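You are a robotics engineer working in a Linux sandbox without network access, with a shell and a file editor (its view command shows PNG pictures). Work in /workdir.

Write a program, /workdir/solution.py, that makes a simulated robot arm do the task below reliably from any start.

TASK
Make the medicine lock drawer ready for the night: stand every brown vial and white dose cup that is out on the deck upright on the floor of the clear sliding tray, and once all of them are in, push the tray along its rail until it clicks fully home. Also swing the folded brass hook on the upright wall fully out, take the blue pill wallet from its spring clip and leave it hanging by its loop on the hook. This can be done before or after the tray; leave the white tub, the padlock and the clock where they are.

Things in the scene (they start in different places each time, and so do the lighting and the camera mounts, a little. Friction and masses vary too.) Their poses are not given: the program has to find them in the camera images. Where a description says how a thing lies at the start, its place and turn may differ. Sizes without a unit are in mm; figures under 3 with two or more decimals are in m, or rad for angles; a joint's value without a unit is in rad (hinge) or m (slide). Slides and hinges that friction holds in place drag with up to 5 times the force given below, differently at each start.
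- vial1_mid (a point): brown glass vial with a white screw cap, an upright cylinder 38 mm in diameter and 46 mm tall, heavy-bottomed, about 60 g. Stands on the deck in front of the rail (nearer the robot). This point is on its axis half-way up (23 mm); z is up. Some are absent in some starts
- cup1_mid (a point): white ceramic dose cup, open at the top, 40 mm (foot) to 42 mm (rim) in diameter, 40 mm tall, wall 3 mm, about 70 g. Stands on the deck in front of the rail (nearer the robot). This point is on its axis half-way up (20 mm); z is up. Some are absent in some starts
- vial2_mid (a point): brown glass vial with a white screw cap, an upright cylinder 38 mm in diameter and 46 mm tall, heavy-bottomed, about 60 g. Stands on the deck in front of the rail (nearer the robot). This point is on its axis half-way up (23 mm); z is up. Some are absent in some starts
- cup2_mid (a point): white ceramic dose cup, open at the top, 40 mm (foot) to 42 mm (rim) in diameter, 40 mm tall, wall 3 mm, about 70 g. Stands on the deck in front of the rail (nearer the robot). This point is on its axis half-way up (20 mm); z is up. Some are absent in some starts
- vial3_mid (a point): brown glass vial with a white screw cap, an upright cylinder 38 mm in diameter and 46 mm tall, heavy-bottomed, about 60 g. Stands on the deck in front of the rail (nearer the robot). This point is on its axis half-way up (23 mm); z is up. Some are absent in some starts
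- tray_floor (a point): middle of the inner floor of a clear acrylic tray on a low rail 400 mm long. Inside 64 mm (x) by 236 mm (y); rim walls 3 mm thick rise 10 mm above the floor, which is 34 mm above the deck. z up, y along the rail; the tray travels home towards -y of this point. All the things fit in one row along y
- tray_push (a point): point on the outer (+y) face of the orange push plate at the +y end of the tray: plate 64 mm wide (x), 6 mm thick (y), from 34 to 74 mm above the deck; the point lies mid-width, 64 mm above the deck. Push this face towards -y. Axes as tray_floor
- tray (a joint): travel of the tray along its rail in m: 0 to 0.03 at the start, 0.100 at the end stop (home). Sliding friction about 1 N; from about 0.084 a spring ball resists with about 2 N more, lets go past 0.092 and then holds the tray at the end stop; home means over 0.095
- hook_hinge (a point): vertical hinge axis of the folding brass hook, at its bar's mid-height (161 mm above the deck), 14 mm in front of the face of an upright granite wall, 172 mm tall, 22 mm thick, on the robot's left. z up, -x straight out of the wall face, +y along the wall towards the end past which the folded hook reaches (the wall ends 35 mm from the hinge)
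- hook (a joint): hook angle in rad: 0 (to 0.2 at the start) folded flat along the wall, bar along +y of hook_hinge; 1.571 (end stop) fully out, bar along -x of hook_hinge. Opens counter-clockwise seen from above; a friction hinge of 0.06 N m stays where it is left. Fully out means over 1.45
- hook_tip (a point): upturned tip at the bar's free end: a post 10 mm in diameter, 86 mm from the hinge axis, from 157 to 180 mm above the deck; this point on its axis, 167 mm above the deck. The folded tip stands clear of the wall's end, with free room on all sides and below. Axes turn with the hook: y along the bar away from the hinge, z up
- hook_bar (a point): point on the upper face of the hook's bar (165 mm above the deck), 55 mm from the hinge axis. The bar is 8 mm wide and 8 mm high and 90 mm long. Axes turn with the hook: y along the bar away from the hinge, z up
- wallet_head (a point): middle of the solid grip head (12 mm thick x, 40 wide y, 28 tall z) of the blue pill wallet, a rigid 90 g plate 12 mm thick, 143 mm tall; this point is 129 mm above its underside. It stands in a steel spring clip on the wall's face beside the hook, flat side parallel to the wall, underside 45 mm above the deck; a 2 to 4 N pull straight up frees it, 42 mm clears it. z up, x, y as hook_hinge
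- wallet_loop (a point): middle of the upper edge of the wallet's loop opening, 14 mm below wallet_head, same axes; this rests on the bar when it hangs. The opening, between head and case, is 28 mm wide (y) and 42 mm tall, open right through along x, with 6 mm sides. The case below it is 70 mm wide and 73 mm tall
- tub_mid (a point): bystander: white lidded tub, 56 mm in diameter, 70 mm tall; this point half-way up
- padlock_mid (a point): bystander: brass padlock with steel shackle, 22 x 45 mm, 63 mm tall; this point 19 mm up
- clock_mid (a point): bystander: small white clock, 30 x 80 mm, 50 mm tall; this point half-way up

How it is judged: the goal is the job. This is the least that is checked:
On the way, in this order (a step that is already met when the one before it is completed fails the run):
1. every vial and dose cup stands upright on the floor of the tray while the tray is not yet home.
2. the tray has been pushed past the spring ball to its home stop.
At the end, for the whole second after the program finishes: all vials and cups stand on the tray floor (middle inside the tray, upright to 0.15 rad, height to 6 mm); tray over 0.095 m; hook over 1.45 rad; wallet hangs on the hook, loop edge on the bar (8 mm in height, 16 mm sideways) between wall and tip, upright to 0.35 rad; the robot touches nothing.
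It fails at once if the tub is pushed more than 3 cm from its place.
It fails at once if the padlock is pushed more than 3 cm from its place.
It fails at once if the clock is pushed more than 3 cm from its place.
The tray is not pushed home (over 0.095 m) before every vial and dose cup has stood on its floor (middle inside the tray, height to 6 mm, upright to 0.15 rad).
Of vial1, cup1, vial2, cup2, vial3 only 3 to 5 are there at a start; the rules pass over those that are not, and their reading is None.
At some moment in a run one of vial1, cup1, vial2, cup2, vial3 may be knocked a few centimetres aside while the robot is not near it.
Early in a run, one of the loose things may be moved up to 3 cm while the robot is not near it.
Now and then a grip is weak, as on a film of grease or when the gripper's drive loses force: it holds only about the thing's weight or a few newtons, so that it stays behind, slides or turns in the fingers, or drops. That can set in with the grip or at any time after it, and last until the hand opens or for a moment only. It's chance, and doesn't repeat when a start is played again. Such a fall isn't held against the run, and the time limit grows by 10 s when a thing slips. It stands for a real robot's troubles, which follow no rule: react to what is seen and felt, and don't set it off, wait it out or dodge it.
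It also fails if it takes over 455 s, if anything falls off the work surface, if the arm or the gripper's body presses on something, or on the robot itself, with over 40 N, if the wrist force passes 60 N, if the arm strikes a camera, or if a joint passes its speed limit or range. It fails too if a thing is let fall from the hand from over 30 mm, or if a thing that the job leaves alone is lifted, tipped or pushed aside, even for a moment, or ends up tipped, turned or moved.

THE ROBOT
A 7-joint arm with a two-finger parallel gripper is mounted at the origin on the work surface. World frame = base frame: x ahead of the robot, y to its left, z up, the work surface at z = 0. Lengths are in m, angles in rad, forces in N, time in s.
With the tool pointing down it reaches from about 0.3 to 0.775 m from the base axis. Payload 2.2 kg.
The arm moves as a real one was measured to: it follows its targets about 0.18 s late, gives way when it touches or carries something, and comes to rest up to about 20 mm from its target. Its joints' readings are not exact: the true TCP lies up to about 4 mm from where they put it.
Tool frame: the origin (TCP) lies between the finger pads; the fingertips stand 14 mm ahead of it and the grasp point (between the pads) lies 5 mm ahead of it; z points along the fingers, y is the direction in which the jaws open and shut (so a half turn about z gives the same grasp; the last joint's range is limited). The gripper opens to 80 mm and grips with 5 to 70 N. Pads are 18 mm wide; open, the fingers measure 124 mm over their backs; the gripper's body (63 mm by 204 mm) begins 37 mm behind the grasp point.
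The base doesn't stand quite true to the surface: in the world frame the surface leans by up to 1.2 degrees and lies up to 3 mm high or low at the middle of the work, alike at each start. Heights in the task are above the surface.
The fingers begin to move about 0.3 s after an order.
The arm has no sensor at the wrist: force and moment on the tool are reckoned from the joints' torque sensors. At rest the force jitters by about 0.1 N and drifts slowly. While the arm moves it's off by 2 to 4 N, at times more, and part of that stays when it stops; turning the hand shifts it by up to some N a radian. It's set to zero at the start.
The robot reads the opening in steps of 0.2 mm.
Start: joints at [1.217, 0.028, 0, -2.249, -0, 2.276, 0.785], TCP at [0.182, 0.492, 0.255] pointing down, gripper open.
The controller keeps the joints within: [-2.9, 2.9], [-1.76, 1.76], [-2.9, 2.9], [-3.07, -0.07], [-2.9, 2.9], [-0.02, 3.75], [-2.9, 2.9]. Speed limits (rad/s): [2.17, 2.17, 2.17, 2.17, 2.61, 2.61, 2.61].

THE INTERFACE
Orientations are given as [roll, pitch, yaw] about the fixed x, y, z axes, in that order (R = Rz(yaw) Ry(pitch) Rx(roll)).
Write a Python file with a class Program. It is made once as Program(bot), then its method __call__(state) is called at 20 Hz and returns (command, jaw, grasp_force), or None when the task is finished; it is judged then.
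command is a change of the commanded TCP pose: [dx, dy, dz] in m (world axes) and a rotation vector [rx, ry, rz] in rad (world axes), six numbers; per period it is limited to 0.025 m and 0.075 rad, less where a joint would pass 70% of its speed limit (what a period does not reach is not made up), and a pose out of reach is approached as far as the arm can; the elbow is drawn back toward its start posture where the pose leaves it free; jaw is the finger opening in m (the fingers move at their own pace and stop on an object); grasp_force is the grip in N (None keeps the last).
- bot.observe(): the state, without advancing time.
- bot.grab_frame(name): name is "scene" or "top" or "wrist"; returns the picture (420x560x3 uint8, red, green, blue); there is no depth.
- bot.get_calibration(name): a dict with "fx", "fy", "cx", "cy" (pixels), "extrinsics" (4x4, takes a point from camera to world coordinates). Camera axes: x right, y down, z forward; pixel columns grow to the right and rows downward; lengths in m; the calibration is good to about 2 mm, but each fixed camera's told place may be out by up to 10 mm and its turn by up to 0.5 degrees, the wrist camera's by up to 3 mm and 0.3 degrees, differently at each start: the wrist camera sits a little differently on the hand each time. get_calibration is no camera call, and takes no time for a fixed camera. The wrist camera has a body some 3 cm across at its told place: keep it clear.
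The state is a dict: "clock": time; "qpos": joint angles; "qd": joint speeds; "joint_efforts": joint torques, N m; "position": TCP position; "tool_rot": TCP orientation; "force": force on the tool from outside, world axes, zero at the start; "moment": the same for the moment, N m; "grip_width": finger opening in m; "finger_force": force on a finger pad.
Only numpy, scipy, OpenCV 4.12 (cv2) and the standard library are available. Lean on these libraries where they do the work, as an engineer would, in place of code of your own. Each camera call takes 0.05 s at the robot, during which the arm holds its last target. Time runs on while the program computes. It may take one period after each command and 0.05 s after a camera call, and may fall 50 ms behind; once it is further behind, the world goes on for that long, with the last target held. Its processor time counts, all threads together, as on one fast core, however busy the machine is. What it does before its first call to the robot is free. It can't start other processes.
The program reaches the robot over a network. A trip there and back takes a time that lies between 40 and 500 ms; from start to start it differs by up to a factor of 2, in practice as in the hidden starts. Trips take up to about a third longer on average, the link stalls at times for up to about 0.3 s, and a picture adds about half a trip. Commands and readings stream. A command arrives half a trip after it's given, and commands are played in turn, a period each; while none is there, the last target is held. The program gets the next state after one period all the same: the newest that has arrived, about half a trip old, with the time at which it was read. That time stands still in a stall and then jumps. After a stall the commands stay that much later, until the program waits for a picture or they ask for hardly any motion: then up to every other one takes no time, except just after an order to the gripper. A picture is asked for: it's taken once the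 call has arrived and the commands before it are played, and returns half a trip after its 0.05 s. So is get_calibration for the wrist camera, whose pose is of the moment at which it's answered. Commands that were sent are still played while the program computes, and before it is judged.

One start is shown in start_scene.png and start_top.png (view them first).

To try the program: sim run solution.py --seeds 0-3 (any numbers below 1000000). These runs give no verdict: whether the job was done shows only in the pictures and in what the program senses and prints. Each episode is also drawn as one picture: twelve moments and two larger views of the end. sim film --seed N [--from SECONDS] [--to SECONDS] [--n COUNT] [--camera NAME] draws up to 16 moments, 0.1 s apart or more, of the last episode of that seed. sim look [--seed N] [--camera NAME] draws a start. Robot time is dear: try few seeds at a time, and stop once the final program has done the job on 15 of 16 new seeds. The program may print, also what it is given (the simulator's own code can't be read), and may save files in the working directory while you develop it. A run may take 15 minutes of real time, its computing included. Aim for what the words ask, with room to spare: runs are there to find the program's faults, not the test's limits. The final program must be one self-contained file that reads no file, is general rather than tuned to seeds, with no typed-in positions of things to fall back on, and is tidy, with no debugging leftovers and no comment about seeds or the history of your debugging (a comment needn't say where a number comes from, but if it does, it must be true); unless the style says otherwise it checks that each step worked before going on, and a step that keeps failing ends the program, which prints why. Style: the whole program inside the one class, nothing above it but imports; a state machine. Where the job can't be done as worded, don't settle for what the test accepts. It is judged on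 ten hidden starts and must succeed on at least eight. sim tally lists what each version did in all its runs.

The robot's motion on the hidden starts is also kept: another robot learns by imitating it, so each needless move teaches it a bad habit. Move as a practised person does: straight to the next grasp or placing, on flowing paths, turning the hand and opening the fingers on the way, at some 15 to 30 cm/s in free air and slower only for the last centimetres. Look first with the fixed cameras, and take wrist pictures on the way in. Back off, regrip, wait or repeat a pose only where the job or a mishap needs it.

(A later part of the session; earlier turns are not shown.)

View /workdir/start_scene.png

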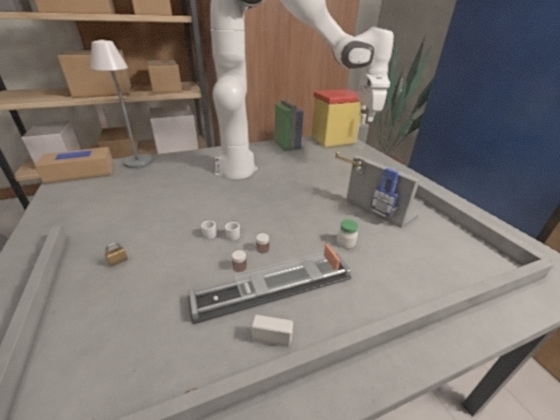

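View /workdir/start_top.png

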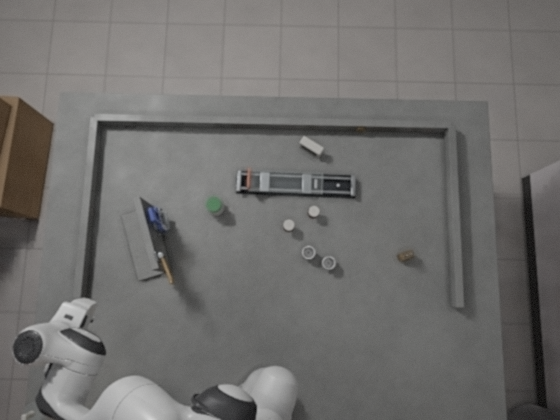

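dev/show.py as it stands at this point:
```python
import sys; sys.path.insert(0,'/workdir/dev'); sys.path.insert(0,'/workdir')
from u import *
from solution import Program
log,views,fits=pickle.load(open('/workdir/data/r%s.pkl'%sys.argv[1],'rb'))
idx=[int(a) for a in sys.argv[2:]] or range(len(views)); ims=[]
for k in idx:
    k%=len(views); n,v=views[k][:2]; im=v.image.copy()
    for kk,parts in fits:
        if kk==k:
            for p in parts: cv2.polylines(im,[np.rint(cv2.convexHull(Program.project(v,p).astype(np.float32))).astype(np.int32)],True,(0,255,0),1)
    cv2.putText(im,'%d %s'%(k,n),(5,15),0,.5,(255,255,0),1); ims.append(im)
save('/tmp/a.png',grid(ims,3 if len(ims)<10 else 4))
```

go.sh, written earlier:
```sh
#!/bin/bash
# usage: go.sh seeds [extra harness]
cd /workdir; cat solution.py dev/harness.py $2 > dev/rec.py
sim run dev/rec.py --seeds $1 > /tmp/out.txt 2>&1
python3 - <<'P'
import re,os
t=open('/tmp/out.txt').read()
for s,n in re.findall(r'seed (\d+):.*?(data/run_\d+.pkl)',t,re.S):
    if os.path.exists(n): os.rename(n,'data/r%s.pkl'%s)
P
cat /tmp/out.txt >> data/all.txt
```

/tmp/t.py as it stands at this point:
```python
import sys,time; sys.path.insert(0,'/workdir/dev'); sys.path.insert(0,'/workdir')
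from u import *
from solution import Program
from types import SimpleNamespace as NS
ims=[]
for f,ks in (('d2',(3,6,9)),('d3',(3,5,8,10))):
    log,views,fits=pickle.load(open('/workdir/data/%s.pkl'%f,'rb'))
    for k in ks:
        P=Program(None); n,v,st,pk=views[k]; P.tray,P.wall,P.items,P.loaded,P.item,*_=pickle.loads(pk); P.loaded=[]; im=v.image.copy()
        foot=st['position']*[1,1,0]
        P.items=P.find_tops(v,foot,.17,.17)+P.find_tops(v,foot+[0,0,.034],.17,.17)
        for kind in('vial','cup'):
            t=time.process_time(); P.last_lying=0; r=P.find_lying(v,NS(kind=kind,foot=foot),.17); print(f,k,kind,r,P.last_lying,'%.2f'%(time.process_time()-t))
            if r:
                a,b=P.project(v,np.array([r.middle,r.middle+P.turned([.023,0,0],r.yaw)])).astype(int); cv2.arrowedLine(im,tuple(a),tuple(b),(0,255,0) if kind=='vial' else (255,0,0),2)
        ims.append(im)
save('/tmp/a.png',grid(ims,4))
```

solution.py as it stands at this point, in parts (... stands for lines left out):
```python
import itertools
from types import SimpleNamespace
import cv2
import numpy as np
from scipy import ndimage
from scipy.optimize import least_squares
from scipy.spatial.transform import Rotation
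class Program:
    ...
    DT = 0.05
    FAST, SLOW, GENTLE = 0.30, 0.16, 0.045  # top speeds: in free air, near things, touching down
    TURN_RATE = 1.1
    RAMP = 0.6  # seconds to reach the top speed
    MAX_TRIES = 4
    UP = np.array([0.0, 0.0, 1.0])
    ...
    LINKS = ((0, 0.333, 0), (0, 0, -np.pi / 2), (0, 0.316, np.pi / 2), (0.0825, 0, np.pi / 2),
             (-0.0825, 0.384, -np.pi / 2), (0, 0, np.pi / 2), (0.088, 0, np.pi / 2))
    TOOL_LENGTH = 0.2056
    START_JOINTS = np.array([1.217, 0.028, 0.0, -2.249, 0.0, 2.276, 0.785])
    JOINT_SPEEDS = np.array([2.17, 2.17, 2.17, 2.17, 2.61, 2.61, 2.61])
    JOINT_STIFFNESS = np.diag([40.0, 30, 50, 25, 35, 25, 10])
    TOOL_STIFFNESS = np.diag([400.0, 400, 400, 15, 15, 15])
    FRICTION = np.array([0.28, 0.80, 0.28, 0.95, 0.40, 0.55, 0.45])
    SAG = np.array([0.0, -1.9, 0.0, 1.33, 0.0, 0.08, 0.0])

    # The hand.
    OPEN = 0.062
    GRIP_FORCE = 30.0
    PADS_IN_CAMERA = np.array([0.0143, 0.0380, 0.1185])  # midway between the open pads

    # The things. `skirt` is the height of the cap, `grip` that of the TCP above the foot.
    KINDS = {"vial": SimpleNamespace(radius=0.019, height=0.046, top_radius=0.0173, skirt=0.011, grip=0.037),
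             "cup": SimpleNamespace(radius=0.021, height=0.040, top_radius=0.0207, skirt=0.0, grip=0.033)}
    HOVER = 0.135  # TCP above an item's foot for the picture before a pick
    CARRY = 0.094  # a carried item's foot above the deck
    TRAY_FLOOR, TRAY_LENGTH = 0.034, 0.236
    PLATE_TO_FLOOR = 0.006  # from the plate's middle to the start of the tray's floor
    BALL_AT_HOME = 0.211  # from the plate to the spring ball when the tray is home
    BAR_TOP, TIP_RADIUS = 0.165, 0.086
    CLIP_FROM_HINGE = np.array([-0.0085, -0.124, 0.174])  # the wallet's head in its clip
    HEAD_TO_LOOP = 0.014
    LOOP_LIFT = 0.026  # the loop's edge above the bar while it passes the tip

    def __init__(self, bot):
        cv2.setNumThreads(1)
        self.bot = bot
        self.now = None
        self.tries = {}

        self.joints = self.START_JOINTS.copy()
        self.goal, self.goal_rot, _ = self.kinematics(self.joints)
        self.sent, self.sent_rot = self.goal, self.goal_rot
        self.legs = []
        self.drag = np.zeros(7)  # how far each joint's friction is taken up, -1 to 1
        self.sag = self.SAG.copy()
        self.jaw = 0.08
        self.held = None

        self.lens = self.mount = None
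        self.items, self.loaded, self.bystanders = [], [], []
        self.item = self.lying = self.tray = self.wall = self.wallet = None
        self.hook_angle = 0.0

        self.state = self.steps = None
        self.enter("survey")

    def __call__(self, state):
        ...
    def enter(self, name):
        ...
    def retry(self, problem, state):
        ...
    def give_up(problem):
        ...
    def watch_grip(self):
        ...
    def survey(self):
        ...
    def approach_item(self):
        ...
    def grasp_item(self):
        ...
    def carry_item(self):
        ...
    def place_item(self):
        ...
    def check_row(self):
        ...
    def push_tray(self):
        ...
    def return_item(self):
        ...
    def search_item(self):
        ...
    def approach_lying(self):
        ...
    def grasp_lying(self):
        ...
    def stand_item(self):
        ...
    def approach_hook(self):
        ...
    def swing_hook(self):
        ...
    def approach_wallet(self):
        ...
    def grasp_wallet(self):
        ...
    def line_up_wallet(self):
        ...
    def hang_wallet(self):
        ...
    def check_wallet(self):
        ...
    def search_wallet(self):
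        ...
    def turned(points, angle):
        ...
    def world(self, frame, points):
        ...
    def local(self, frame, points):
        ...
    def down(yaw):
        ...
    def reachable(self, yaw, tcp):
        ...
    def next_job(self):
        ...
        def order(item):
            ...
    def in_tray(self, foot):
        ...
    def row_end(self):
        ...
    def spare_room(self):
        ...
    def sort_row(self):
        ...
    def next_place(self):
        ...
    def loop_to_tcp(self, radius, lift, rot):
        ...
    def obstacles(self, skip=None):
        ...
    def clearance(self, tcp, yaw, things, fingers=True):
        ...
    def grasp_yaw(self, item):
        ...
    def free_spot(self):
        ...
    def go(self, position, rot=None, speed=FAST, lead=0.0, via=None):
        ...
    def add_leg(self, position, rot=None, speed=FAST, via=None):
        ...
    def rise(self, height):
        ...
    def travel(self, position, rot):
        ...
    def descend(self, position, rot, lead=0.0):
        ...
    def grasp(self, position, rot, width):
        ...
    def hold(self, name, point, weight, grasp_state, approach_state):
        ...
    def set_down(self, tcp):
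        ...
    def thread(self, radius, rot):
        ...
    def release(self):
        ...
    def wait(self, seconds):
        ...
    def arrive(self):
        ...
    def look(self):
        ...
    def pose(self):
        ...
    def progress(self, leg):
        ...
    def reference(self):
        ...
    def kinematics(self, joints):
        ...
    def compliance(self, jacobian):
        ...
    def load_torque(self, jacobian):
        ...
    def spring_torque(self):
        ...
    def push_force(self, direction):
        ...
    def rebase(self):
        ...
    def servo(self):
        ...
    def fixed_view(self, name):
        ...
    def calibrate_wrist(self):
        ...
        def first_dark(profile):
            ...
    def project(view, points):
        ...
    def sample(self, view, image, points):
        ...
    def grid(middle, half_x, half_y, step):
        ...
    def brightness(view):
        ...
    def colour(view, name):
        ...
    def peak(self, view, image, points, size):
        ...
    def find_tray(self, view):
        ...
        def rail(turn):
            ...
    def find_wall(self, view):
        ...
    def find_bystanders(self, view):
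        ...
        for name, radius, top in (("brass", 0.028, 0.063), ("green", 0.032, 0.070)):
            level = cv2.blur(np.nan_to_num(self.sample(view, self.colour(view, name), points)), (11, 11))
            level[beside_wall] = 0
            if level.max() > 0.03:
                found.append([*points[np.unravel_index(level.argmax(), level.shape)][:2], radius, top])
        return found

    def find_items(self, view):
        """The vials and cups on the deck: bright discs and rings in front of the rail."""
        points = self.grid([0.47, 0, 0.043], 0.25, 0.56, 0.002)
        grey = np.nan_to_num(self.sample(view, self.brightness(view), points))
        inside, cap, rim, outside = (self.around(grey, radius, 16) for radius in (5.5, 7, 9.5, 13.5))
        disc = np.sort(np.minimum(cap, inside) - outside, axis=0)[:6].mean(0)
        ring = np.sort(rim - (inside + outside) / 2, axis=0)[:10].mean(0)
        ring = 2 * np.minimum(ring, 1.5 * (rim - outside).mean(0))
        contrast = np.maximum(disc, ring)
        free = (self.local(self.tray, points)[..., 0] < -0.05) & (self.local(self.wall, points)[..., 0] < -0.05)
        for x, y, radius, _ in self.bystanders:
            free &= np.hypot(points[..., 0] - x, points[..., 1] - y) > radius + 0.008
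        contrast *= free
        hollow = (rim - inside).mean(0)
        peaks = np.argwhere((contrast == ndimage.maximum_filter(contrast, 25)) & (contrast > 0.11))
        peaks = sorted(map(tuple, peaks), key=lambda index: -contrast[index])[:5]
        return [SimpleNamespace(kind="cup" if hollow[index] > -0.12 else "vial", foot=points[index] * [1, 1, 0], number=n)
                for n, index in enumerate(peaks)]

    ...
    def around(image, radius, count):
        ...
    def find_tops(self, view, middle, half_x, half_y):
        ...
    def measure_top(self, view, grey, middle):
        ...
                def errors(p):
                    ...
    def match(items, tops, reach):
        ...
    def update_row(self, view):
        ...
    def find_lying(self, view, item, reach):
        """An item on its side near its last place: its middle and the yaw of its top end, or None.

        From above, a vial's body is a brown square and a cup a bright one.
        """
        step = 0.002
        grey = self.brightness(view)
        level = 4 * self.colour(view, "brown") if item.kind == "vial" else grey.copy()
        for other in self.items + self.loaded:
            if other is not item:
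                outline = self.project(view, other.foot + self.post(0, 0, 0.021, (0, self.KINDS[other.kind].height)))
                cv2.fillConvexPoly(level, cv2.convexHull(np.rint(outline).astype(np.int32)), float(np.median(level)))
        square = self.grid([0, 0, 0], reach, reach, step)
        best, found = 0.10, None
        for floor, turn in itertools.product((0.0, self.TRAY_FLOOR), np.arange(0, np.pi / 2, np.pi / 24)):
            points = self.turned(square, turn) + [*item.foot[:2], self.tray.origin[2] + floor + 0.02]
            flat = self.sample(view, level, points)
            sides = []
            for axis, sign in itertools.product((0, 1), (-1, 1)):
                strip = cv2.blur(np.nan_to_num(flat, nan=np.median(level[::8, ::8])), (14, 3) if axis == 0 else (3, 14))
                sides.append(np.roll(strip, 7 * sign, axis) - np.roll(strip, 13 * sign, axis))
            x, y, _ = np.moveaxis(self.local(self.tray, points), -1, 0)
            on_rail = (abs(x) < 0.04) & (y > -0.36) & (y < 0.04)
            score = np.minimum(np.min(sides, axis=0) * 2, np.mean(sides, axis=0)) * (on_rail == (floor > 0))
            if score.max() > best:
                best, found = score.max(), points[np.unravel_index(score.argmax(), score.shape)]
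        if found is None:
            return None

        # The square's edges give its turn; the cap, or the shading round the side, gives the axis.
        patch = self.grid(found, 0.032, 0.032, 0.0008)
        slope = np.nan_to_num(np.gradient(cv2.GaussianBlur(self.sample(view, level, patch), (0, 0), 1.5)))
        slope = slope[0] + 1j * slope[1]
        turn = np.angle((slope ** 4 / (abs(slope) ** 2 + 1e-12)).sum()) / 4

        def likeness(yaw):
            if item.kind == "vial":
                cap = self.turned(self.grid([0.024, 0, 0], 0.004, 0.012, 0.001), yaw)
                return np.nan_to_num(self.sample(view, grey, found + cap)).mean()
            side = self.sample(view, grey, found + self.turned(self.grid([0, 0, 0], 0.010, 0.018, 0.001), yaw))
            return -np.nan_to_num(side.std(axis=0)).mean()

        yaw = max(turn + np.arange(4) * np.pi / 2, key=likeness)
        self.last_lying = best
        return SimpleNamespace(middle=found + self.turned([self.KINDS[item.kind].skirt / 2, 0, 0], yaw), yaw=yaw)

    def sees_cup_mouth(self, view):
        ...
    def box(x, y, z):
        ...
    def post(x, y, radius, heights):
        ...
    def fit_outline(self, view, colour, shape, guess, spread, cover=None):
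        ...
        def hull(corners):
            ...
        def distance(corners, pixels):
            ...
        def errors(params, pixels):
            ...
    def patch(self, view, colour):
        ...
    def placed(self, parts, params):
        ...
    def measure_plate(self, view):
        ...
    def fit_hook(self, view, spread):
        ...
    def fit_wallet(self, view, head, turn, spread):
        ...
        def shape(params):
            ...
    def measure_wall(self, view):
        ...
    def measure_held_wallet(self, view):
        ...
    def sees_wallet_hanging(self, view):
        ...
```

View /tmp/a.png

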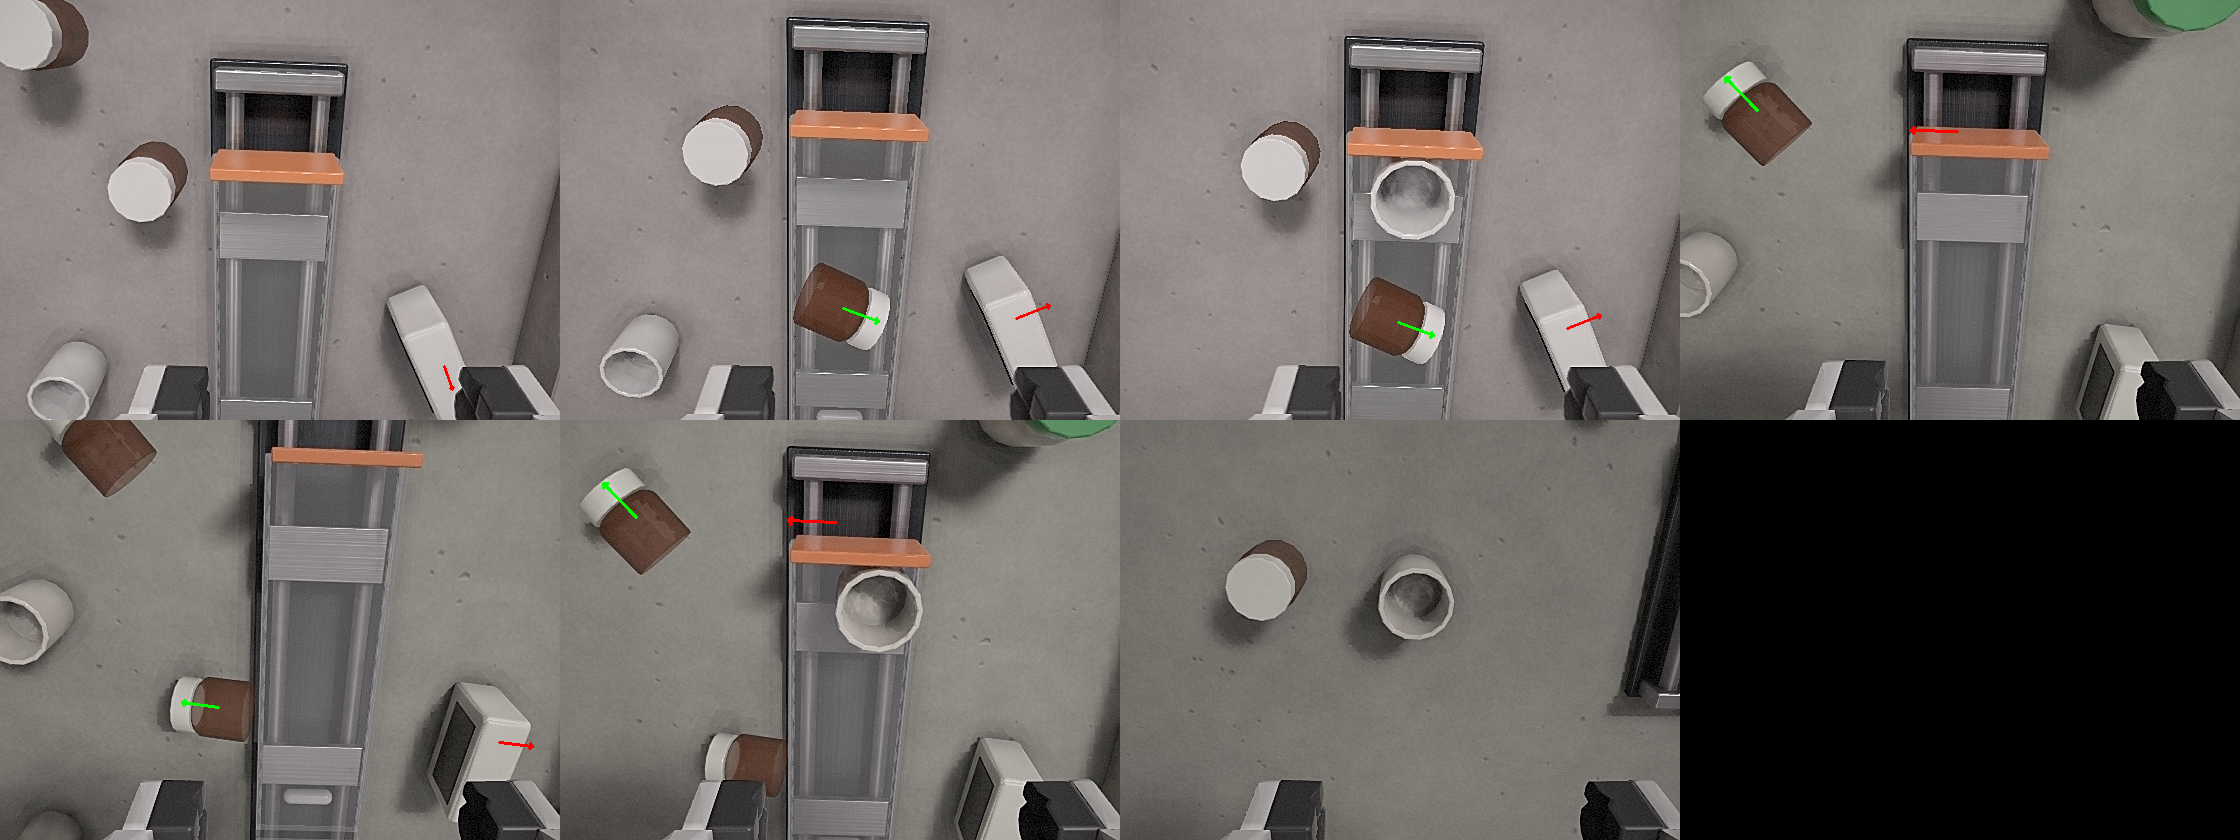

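```bash
cd /workdir; python3 - <<'E'
s=open('solution.py').read()
s=s.replace('''else grey.copy()
''','''else (grey - np.median(grey)).clip(0)
''').replace("float(np.median(level)))","0)").replace("np.nan_to_num(flat, nan=np.median(level[::8, ::8]))","flat").replace("flat = self.sample(view, level, points)","flat = np.nan_to_num(self.sample(view, level, points))")
s=s.replace('''            on_rail = (abs(x) < 0.04) & (y > -0.36) & (y < 0.04)
            score = np.minimum(np.min(sides, axis=0) * 2, np.mean(sides, axis=0)) * (on_rail == (floor > 0))
''','''            possible = (abs(x) < 0.035) & (y > -0.32) & (y < -0.015) if floor else x < -0.045
            score = np.minimum(2 * np.min(sides, axis=0), np.mean(sides, axis=0))
            score *= possible & self.clear_of_bystanders(points)
''')
s=s.replace('''        for x, y, radius, _ in self.bystanders:
            free &= np.hypot(points[..., 0] - x, points[..., 1] - y) > radius + 0.008
        contrast *= free
''','''        contrast *= free & self.clear_of_bystanders(points)
''')
s=s.replace('''    def find_items(self, view):''','''    def clear_of_bystanders(self, points):
        return np.all([np.hypot(points[..., 0] - x, points[..., 1] - y) > radius + 0.008
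                       for x, y, radius, _ in self.bystanders], axis=0)

    def find_items(self, view):''')
open('solution.py','w').write(s)
E
sed -i 's/P.loaded=\[\]; im/P.loaded=[]; P.bystanders=[]; im/' /tmp/t.py; python3 /tmp/t.py | grep cup; dev/go.sh 4-7; cat > dev/sum.py <<'E'
import re,sys
t=open(sys.argv[1] if len(sys.argv)>1 else '/tmp/out.txt').read()
for l in t.splitlines():
    if re.search(r'^seed \d+:|peaks|Trying|Giving|Done|Error|File|push |fit None|lying|more lines|INJ',l): print(l[:190].replace('(forces smoothed over 0.04 s; joint_speed as a share of its limit)',''))
E
python3 dev/sum.py
```

```text
d2 3 cup namespace(middle=array([ 0.5278, -0.2194,  0.0196]), yaw=np.float64(4.022609937187058)) 0.1387581 0.13
d2 6 cup namespace(middle=array([ 0.5709, -0.2709,  0.0189]), yaw=np.float64(4.374180990453583)) 0.12290108 0.12
d2 9 cup namespace(middle=array([ 0.5801, -0.2574,  0.0191]), yaw=np.float64(1.2611939469960074)) 0.123838834 0.11
d3 3 cup namespace(middle=array([ 0.5529, -0.0964,  0.02  ]), yaw=np.float64(4.374138522144181)) 0.100086115 0.10
d3 5 cup namespace(middle=array([ 0.532 , -0.1427,  0.02  ]), yaw=np.float64(4.367128360267502)) 0.10409729 0.12
d3 8 cup namespace(middle=array([ 0.5505, -0.1047,  0.0211]), yaw=np.float64(4.3698471367319645)) 0.10246835 0.12
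d3 10 cup namespace(middle=array([ 0.3561, -0.341 ,  0.0211]), yaw=np.float64(4.347387450929505)) 0.110175595 0.10
seed 4: ran (10.07 s, 0.68 s of it while the program computed)
  peaks : {'wrist_N': 2.13, 'joint_speed': 0.48}
      File "/workdir/dev/rec.py", line 1217, in __call__
      File "/workdir/dev/rec.py", line 87, in __call__
      File "/workdir/dev/rec.py", line 155, in approach_item
    ValueError: The truth value of an array with more than one element is ambiguous. Use a.any() or a.all()
seed 5: ran (15.45 s, 0.63 s of it while the program computed)
  peaks : {'wrist_N': 12.96, 'joint_speed': 0.48}
      File "/workdir/dev/rec.py", line 1217, in __call__
      File "/workdir/dev/rec.py", line 87, in __call__
      File "/workdir/dev/rec.py", line 200, in place_item
    ValueError: The truth value of an array with more than one element is ambiguous. Use a.any() or a.all()
seed 6: ran (20.04 s, 0.65 s of it while the program computed)
  peaks : {'wrist_N': 12.48, 'joint_speed': 0.57}
      File "/workdir/dev/rec.py", line 1217, in __call__
      File "/workdir/dev/rec.py", line 87, in __call__
      File "/workdir/dev/rec.py", line 155, in approach_item
    ValueError: The truth value of an array with more than one element is ambiguous. Use a.any() or a.all()
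seed 7: ran (15.97 s, 0.62 s of it while the program computed)
  peaks : {'wrist_N': 13.49, 'joint_speed': 0.48}
      File "/workdir/dev/rec.py", line 1217, in __call__
      File "/workdir/dev/rec.py", line 87, in __call__
      File "/workdir/dev/rec.py", line 200, in place_item
    ValueError: The truth value of an array with more than one element is ambiguous. Use a.any() or a.all()
```

```bash
cd /workdir; python3 - <<'E'
s=open('solution.py').read()
s=s.replace('''    def __init__(self, bot):
''','''    class Item:
        """A vial or a cup, and the middle of its underside."""

        def __init__(self, kind, foot):
            self.kind, self.foot = kind, foot

    def __init__(self, bot):
''',1)
s=s.replace('''        return [SimpleNamespace(kind="cup" if hollow[index] > -0.12 else "vial", foot=points[index] * [1, 1, 0], number=n)
                for n, index in enumerate(peaks)]''','''        return [self.Item("cup" if hollow[index] > -0.12 else "vial", points[index] * [1, 1, 0]) for index in peaks]''')
s=s.replace('''        square = self.grid([0, 0, 0], reach''','''        level[self.FINGER_ROW:] = 0
        square = self.grid([0, 0, 0], reach''').replace('''midway between the open pads
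''','''midway between the open pads
    FINGER_ROW = 345  # the fingers show below this row of the wrist picture
''')
open('solution.py','w').write(s)
E
wc solution.py; python3 /tmp/t.py | grep cup; dev/go.sh 4-7; python3 dev/sum.py
```

```text
 1193  6947 61905 solution.py
d2 3 cup None 0 0.17
d2 6 cup None 0 0.11
d2 9 cup None 0 0.13
d3 3 cup None 0 0.13
d3 5 cup None 0 0.16
d3 8 cup None 0 0.15
d3 10 cup None 0 0.16
seed 4: ran (85.58 s, 2.3 s of it while the program computed)
  peaks : {'wrist_N': 18.73, 'joint_speed': 0.55}
    Trying again: the row has been disturbed
    Trying again: the row has been disturbed
    Trying again: the item is not where it was
    Trying again: the row has been disturbed
    Trying again: the row has been disturbed
    Giving up: the row has been disturbed
seed 5: ran (59.43 s, 0.65 s of it while the program computed)
  peaks : {'wrist_N': 13.98, 'joint_speed': 0.51}
         push 12.7 [ 1.4558 11.8801 -0.1885] to_go 0.07499999999999993 [ 0.0006 -0.0573  0.0655]
         fit None d None 20.53
    Trying again: the tip or the held wallet is not in the wrist picture
    Done: the tray is loaded and home, and the wallet hangs on the hook
seed 6: ran (85.18 s, 1.35 s of it while the program computed)
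  peaks : {'wrist_N': 10.87, 'joint_speed': 0.57}
    Trying again: the row has been disturbed
    Trying again: the row has been disturbed
    Trying again: the row has been disturbed
    Trying again: the row has been disturbed
    Trying again: the grip on the item is weak
    Giving up: the row has been disturbed
seed 7: ran (68.01 s, 0.97 s of it while the program computed)
  peaks : {'wrist_N': 14.06, 'joint_speed': 0.51}
         push 13.2 [-0.2942 11.6208 -3.3603] to_go 0.08999999999999994 [ 0.0001 -0.0718  0.0648]
    Done: the tray is loaded and home, and the wallet hangs on the hook
```

```bash
cd /workdir; grep -v "look err" /tmp/out.txt | awk '/^seed 4:/,/^seed 5:/' | head -40 | cut -c1-200;  grep -v "look err" /tmp/out.txt | awk '/^seed 6:/,/^seed 7:/' | head -40 | cut -c1-200; awk '/^seed 5:/,/^seed 6:/' /tmp/out.txt | tail -28;  python3 dev/show.py 4 2 4 5 6 7 8; cp /tmp/a.png /tmp/b.png; python3 dev/show.py 5 -7 -6 -5 -4 -3 -1
```

View /tmp/b.png

View /tmp/a.png

```text
seed 4: ran (85.58 s, 2.3 s of it while the program computed)
  peaks (forces smoothed over 0.04 s; joint_speed as a share of its limit): {'wrist_N': 18.73, 'joint_speed': 0.55}
  printed:
    data/run_220050270745.pkl
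    0.0 approach_item err [-0.1 -0.3 -2.4] w 80.6 F [0. 0. 0.]
         tops [('vial', [526.8, -37.9, -3.3]), ('cup', [450.8, -61.8, -3.8]), ('cup', [527.6, -115.1, -3.7])]
    6.5 grasp_item err [0. 0. 0.] w 62.0 F [ 1.8 -1.   0.5]
    8.8 carry_item err [0. 0. 0.] w 40.9 F [1.8 1.2 1.5]
         fit [ 0.707   0.029  -0.0063 -0.0447] d [ 0.011  -0.011  -0.0063 -0.0247] 2.93
    11.6 place_item err [0. 0. 0.] w 40.9 F [ 0.9  1.5 -0.2]
    13.5 approach_item err [-0.   0.5  6.4] w 40.9 F [ 0.2 -0.   4.2]
         tops [('vial', [525.0, -37.6, -1.3]), ('cup', [440.3, -48.1, -2.6])]
    16.3 grasp_item err [0. 0. 0.] w 62.0 F [2.2 0.8 1.3]
    18.5 carry_item err [0. 0. 0.] w 37.5 F [ 1.2  0.8 -0.3]
         tops []
    Trying again: the row has been disturbed
    21.2 return_item err [0. 0. 0.] w 37.5 F [-0.1  0.4 -0.2]
    24.7 search_item err [-0.9 -0.2  2.1] w 37.5 F [-0.5  1.7  1.2]
         tops [('cup', [706.8, -13.7, 32.1])]
         tops []
    27.4 approach_item err [0. 0. 0.] w 62.0 F [0.9 2.1 1.4]
         tops [('vial', [525.7, -38.3, -0.3]), ('cup', [440.4, -48.1, -2.3])]
    30.1 grasp_item err [0. 0. 0.] w 62.0 F [-0.1  0.9 -2.6]
    32.3 carry_item err [0. 0. 0.] w 37.5 F [-1.1  0.5 -1. ]
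         tops []
    Trying again: the row has been disturbed
    35.2 return_item err [0. 0. 0.] w 37.5 F [ 0.9 -0.  -1.6]
    38.9 search_item err [-0.8 -0.4  2.1] w 37.5 F [ 1.4 -0.   0.8]
         tops [('cup', [706.9, -13.7, 31.9])]
         tops []
    41.6 approach_item err [0. 0. 0.] w 62.0 F [ 2.2 -0.8 -1. ]
         tops [('cup', [439.9, -48.3, -3.0])]
    Trying again: the item is not where it was
    44.4 search_item err [0. 0. 0.] w 62.0 F [ 2.4  2.5 -1.6]
         tops []
         tops [('cup', [440.9, -53.4, -2.3]), ('vial', [525.2, -45.6, -1.9])]
    47.0 approach_item err [0. 0. 0.] w 62.0 F [ 1.3 -1.7 -0.5]
         tops [('vial', [525.2, -39.4, -1.5]), ('cup', [440.1, -48.1, -3.2])]
    49.6 grasp_item err [0. 0. 0.] w 62.0 F [1.2 2.3 1.8]
    51.8 carry_item err [0. 0. 0.] w 37.5 F [ 2.2  2.3 -0.9]
seed 6: ran (85.18 s, 1.35 s of it while the program computed)
  peaks (forces smoothed over 0.04 s; joint_speed as a share of its limit): {'wrist_N': 10.87, 'joint_speed': 0.57}
  printed:
    data/run_220050537334.pkl
    0.0 approach_item err [-0.1 -0.3 -2.4] w 80.6 F [0. 0. 0.]
         tops [('cup', [580.9, -222.2, -5.0])]
    6.6 grasp_item err [0. 0. 0.] w 62.0 F [-7.6 -0.9 -0.2]
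    8.8 carry_item err [0. 0. 0.] w 40.6 F [-8.9 -0.8  2.4]
         fit [ 0.6825 -0.1097 -0.0037 -0.1322] d [ 0.0025 -0.0037 -0.0037 -0.0422] 0.90
    12.0 place_item err [0. 0. 0.] w 40.6 F [-3.  -0.5  0.6]
    13.9 approach_item err [0.1 2.  2.3] w 40.6 F [-2.3 -1.7  1.5]
         tops [('vial', [484.9, 83.4, -2.1]), ('vial', [533.4, 37.5, -1.6])]
    16.8 grasp_item err [0. 0. 0.] w 62.0 F [-2.3 -0.6  1.2]
    19.0 carry_item err [0. 0. 0.] w 37.5 F [-4.4  0.1  0.9]
         tops []
    Trying again: the row has been disturbed
    22.0 return_item err [0. 0. 0.] w 37.5 F [-3.2  0.4  0.2]
    25.6 search_item err [-0.9  2.1  2.1] w 37.5 F [-3.9  0.9  3.1]
         tops [('cup', [678.9, -146.2, 30.5])]
         tops []
    28.4 approach_item err [0. 0. 0.] w 62.0 F [-4.2  0.6 -0.1]
         tops [('vial', [532.5, 39.6, -1.7])]
    31.2 grasp_item err [0. 0. 0.] w 62.0 F [-2.8  0.4  1.4]
    33.2 carry_item err [0. 0. 0.] w 37.5 F [-3.9  1.3  0.1]
         tops []
    Trying again: the row has been disturbed
    36.2 return_item err [0. 0. 0.] w 37.5 F [-3.2  0.7 -1.4]
    39.8 search_item err [-0.9  2.1  2.1] w 37.5 F [-6.   0.3  0.7]
         tops [('cup', [678.7, -146.3, 29.5])]
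         tops []
    42.7 approach_item err [0. 0. 0.] w 62.0 F [-4.1  1.1 -0.8]
         tops [('vial', [532.1, 41.8, -1.6])]
    45.5 grasp_item err [0. 0. 0.] w 62.0 F [-1.2 -0.3  1.8]
    47.6 carry_item err [0. 0. 0.] w 37.5 F [-4.3 -1.3 -2. ]
         tops []
    Trying again: the row has been disturbed
    50.5 return_item err [0. 0. 0.] w 37.5 F [-3.2  1.8 -1.3]
    54.3 search_item err [-1.   1.9  2.1] w 37.5 F [-4.4  0.7  3.4]
         tops [('cup', [678.6, -146.3, 29.4])]
         tops []
         push 12.7 [ 1.4558 11.8801 -0.1885] to_go 0.07499999999999993 [ 0.0006 -0.0573  0.0655]
    36.9 approach_hook err [ -0.2 -12.    0. ] w 0.5 F [ 1.5 11.9 -0.3]
         look err [-0.8  2.6  0.9]
         fit [ 0.4268  0.3222 -0.0018  1.6113] d [-0.0048 -0.0048 -0.0004 -0.0083] 0.72
         fit [ 0.5502  0.3162  0.1706  1.599   0.0002 -0.0003] d [-0.0006  0.0018 -0.0017  0.0225  0.0002 -0.0003] 3.38
    40.7 swing_hook err [0. 0. 0.] w 0.5 F [-0.1 -2.5  1.5]
    43.5 approach_wallet err [ 10.7  -0.9 -10.2] w 0.5 F [-20.4   4.2  10.9]
         look err [ 2.1  1.3 -2. ]
         fit [ 0.4257  0.3232 -0.0015  3.1755] d [-0.0011  0.0009  0.0003  0.0142] 6.88
         fit [ 0.5495  0.3184  0.1721  1.6064  0.0001 -0.0003] d [-0.0004  0.0013 -0.0004  0.0158  0.0001 -0.0003] 1.39
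    45.6 grasp_wallet err [0. 0. 0.] w 62.0 F [-1.4 -1.3 -0.5]
    48.9 line_up_wallet err [ -2.2 113.  -42. ] w 39.7 F [-0.6 -2.6 -3.7]
         look err [-2.4  2.9  1.5]
         fit [ 0.4253  0.3257 -0.0024  3.1752] d [-0.0003  0.0025 -0.0009 -0.0003] 0.87
         fit None d None 20.53
    Trying again: the tip or the held wallet is not in the wrist picture
    50.8 line_up_wallet err [0. 0. 0.] w 39.7 F [ 0.9 -1.4 -0.4]
         look err [-1.9  1.7  1.5]
         fit [ 0.4252  0.3257 -0.0023  3.175 ] d [-0.0005  0.0025 -0.0008 -0.0005] 0.83
         fit [ 0.427   0.2044  0.2081  1.5901 -0.0062  0.0119] d [-0.001   0.0014  0.0031 -0.0108 -0.0062  0.0119] 0.90
    52.2 hang_wallet err [0. 0. 0.] w 39.7 F [ 0.4 -0.6 -0.3]
    54.7 check_wallet err [-0.5  1.7  5.8] w 39.7 F [-2.2 -2.1  5.9]
         look err [1.8 0.7 7.6]
         fit [ 0.4271  0.3226 -0.002   3.171 ] d [ 0.0018 -0.0031  0.0003 -0.0041] 0.86
         fit [ 0.4289  0.2759  0.1777  1.5929  0.0092 -0.0109] d [ 0.0003  0.0032  0.0007 -0.0073  0.0092 -0.0109] 0.83
    Done: the tray is loaded and home, and the wallet hangs on the hook
    56.6 None err [0. 0. 0.] w 62.0 F [-0.4 -3.3 -0.5]
seed 6: ran (85.18 s, 1.35 s of it while the program computed)
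```

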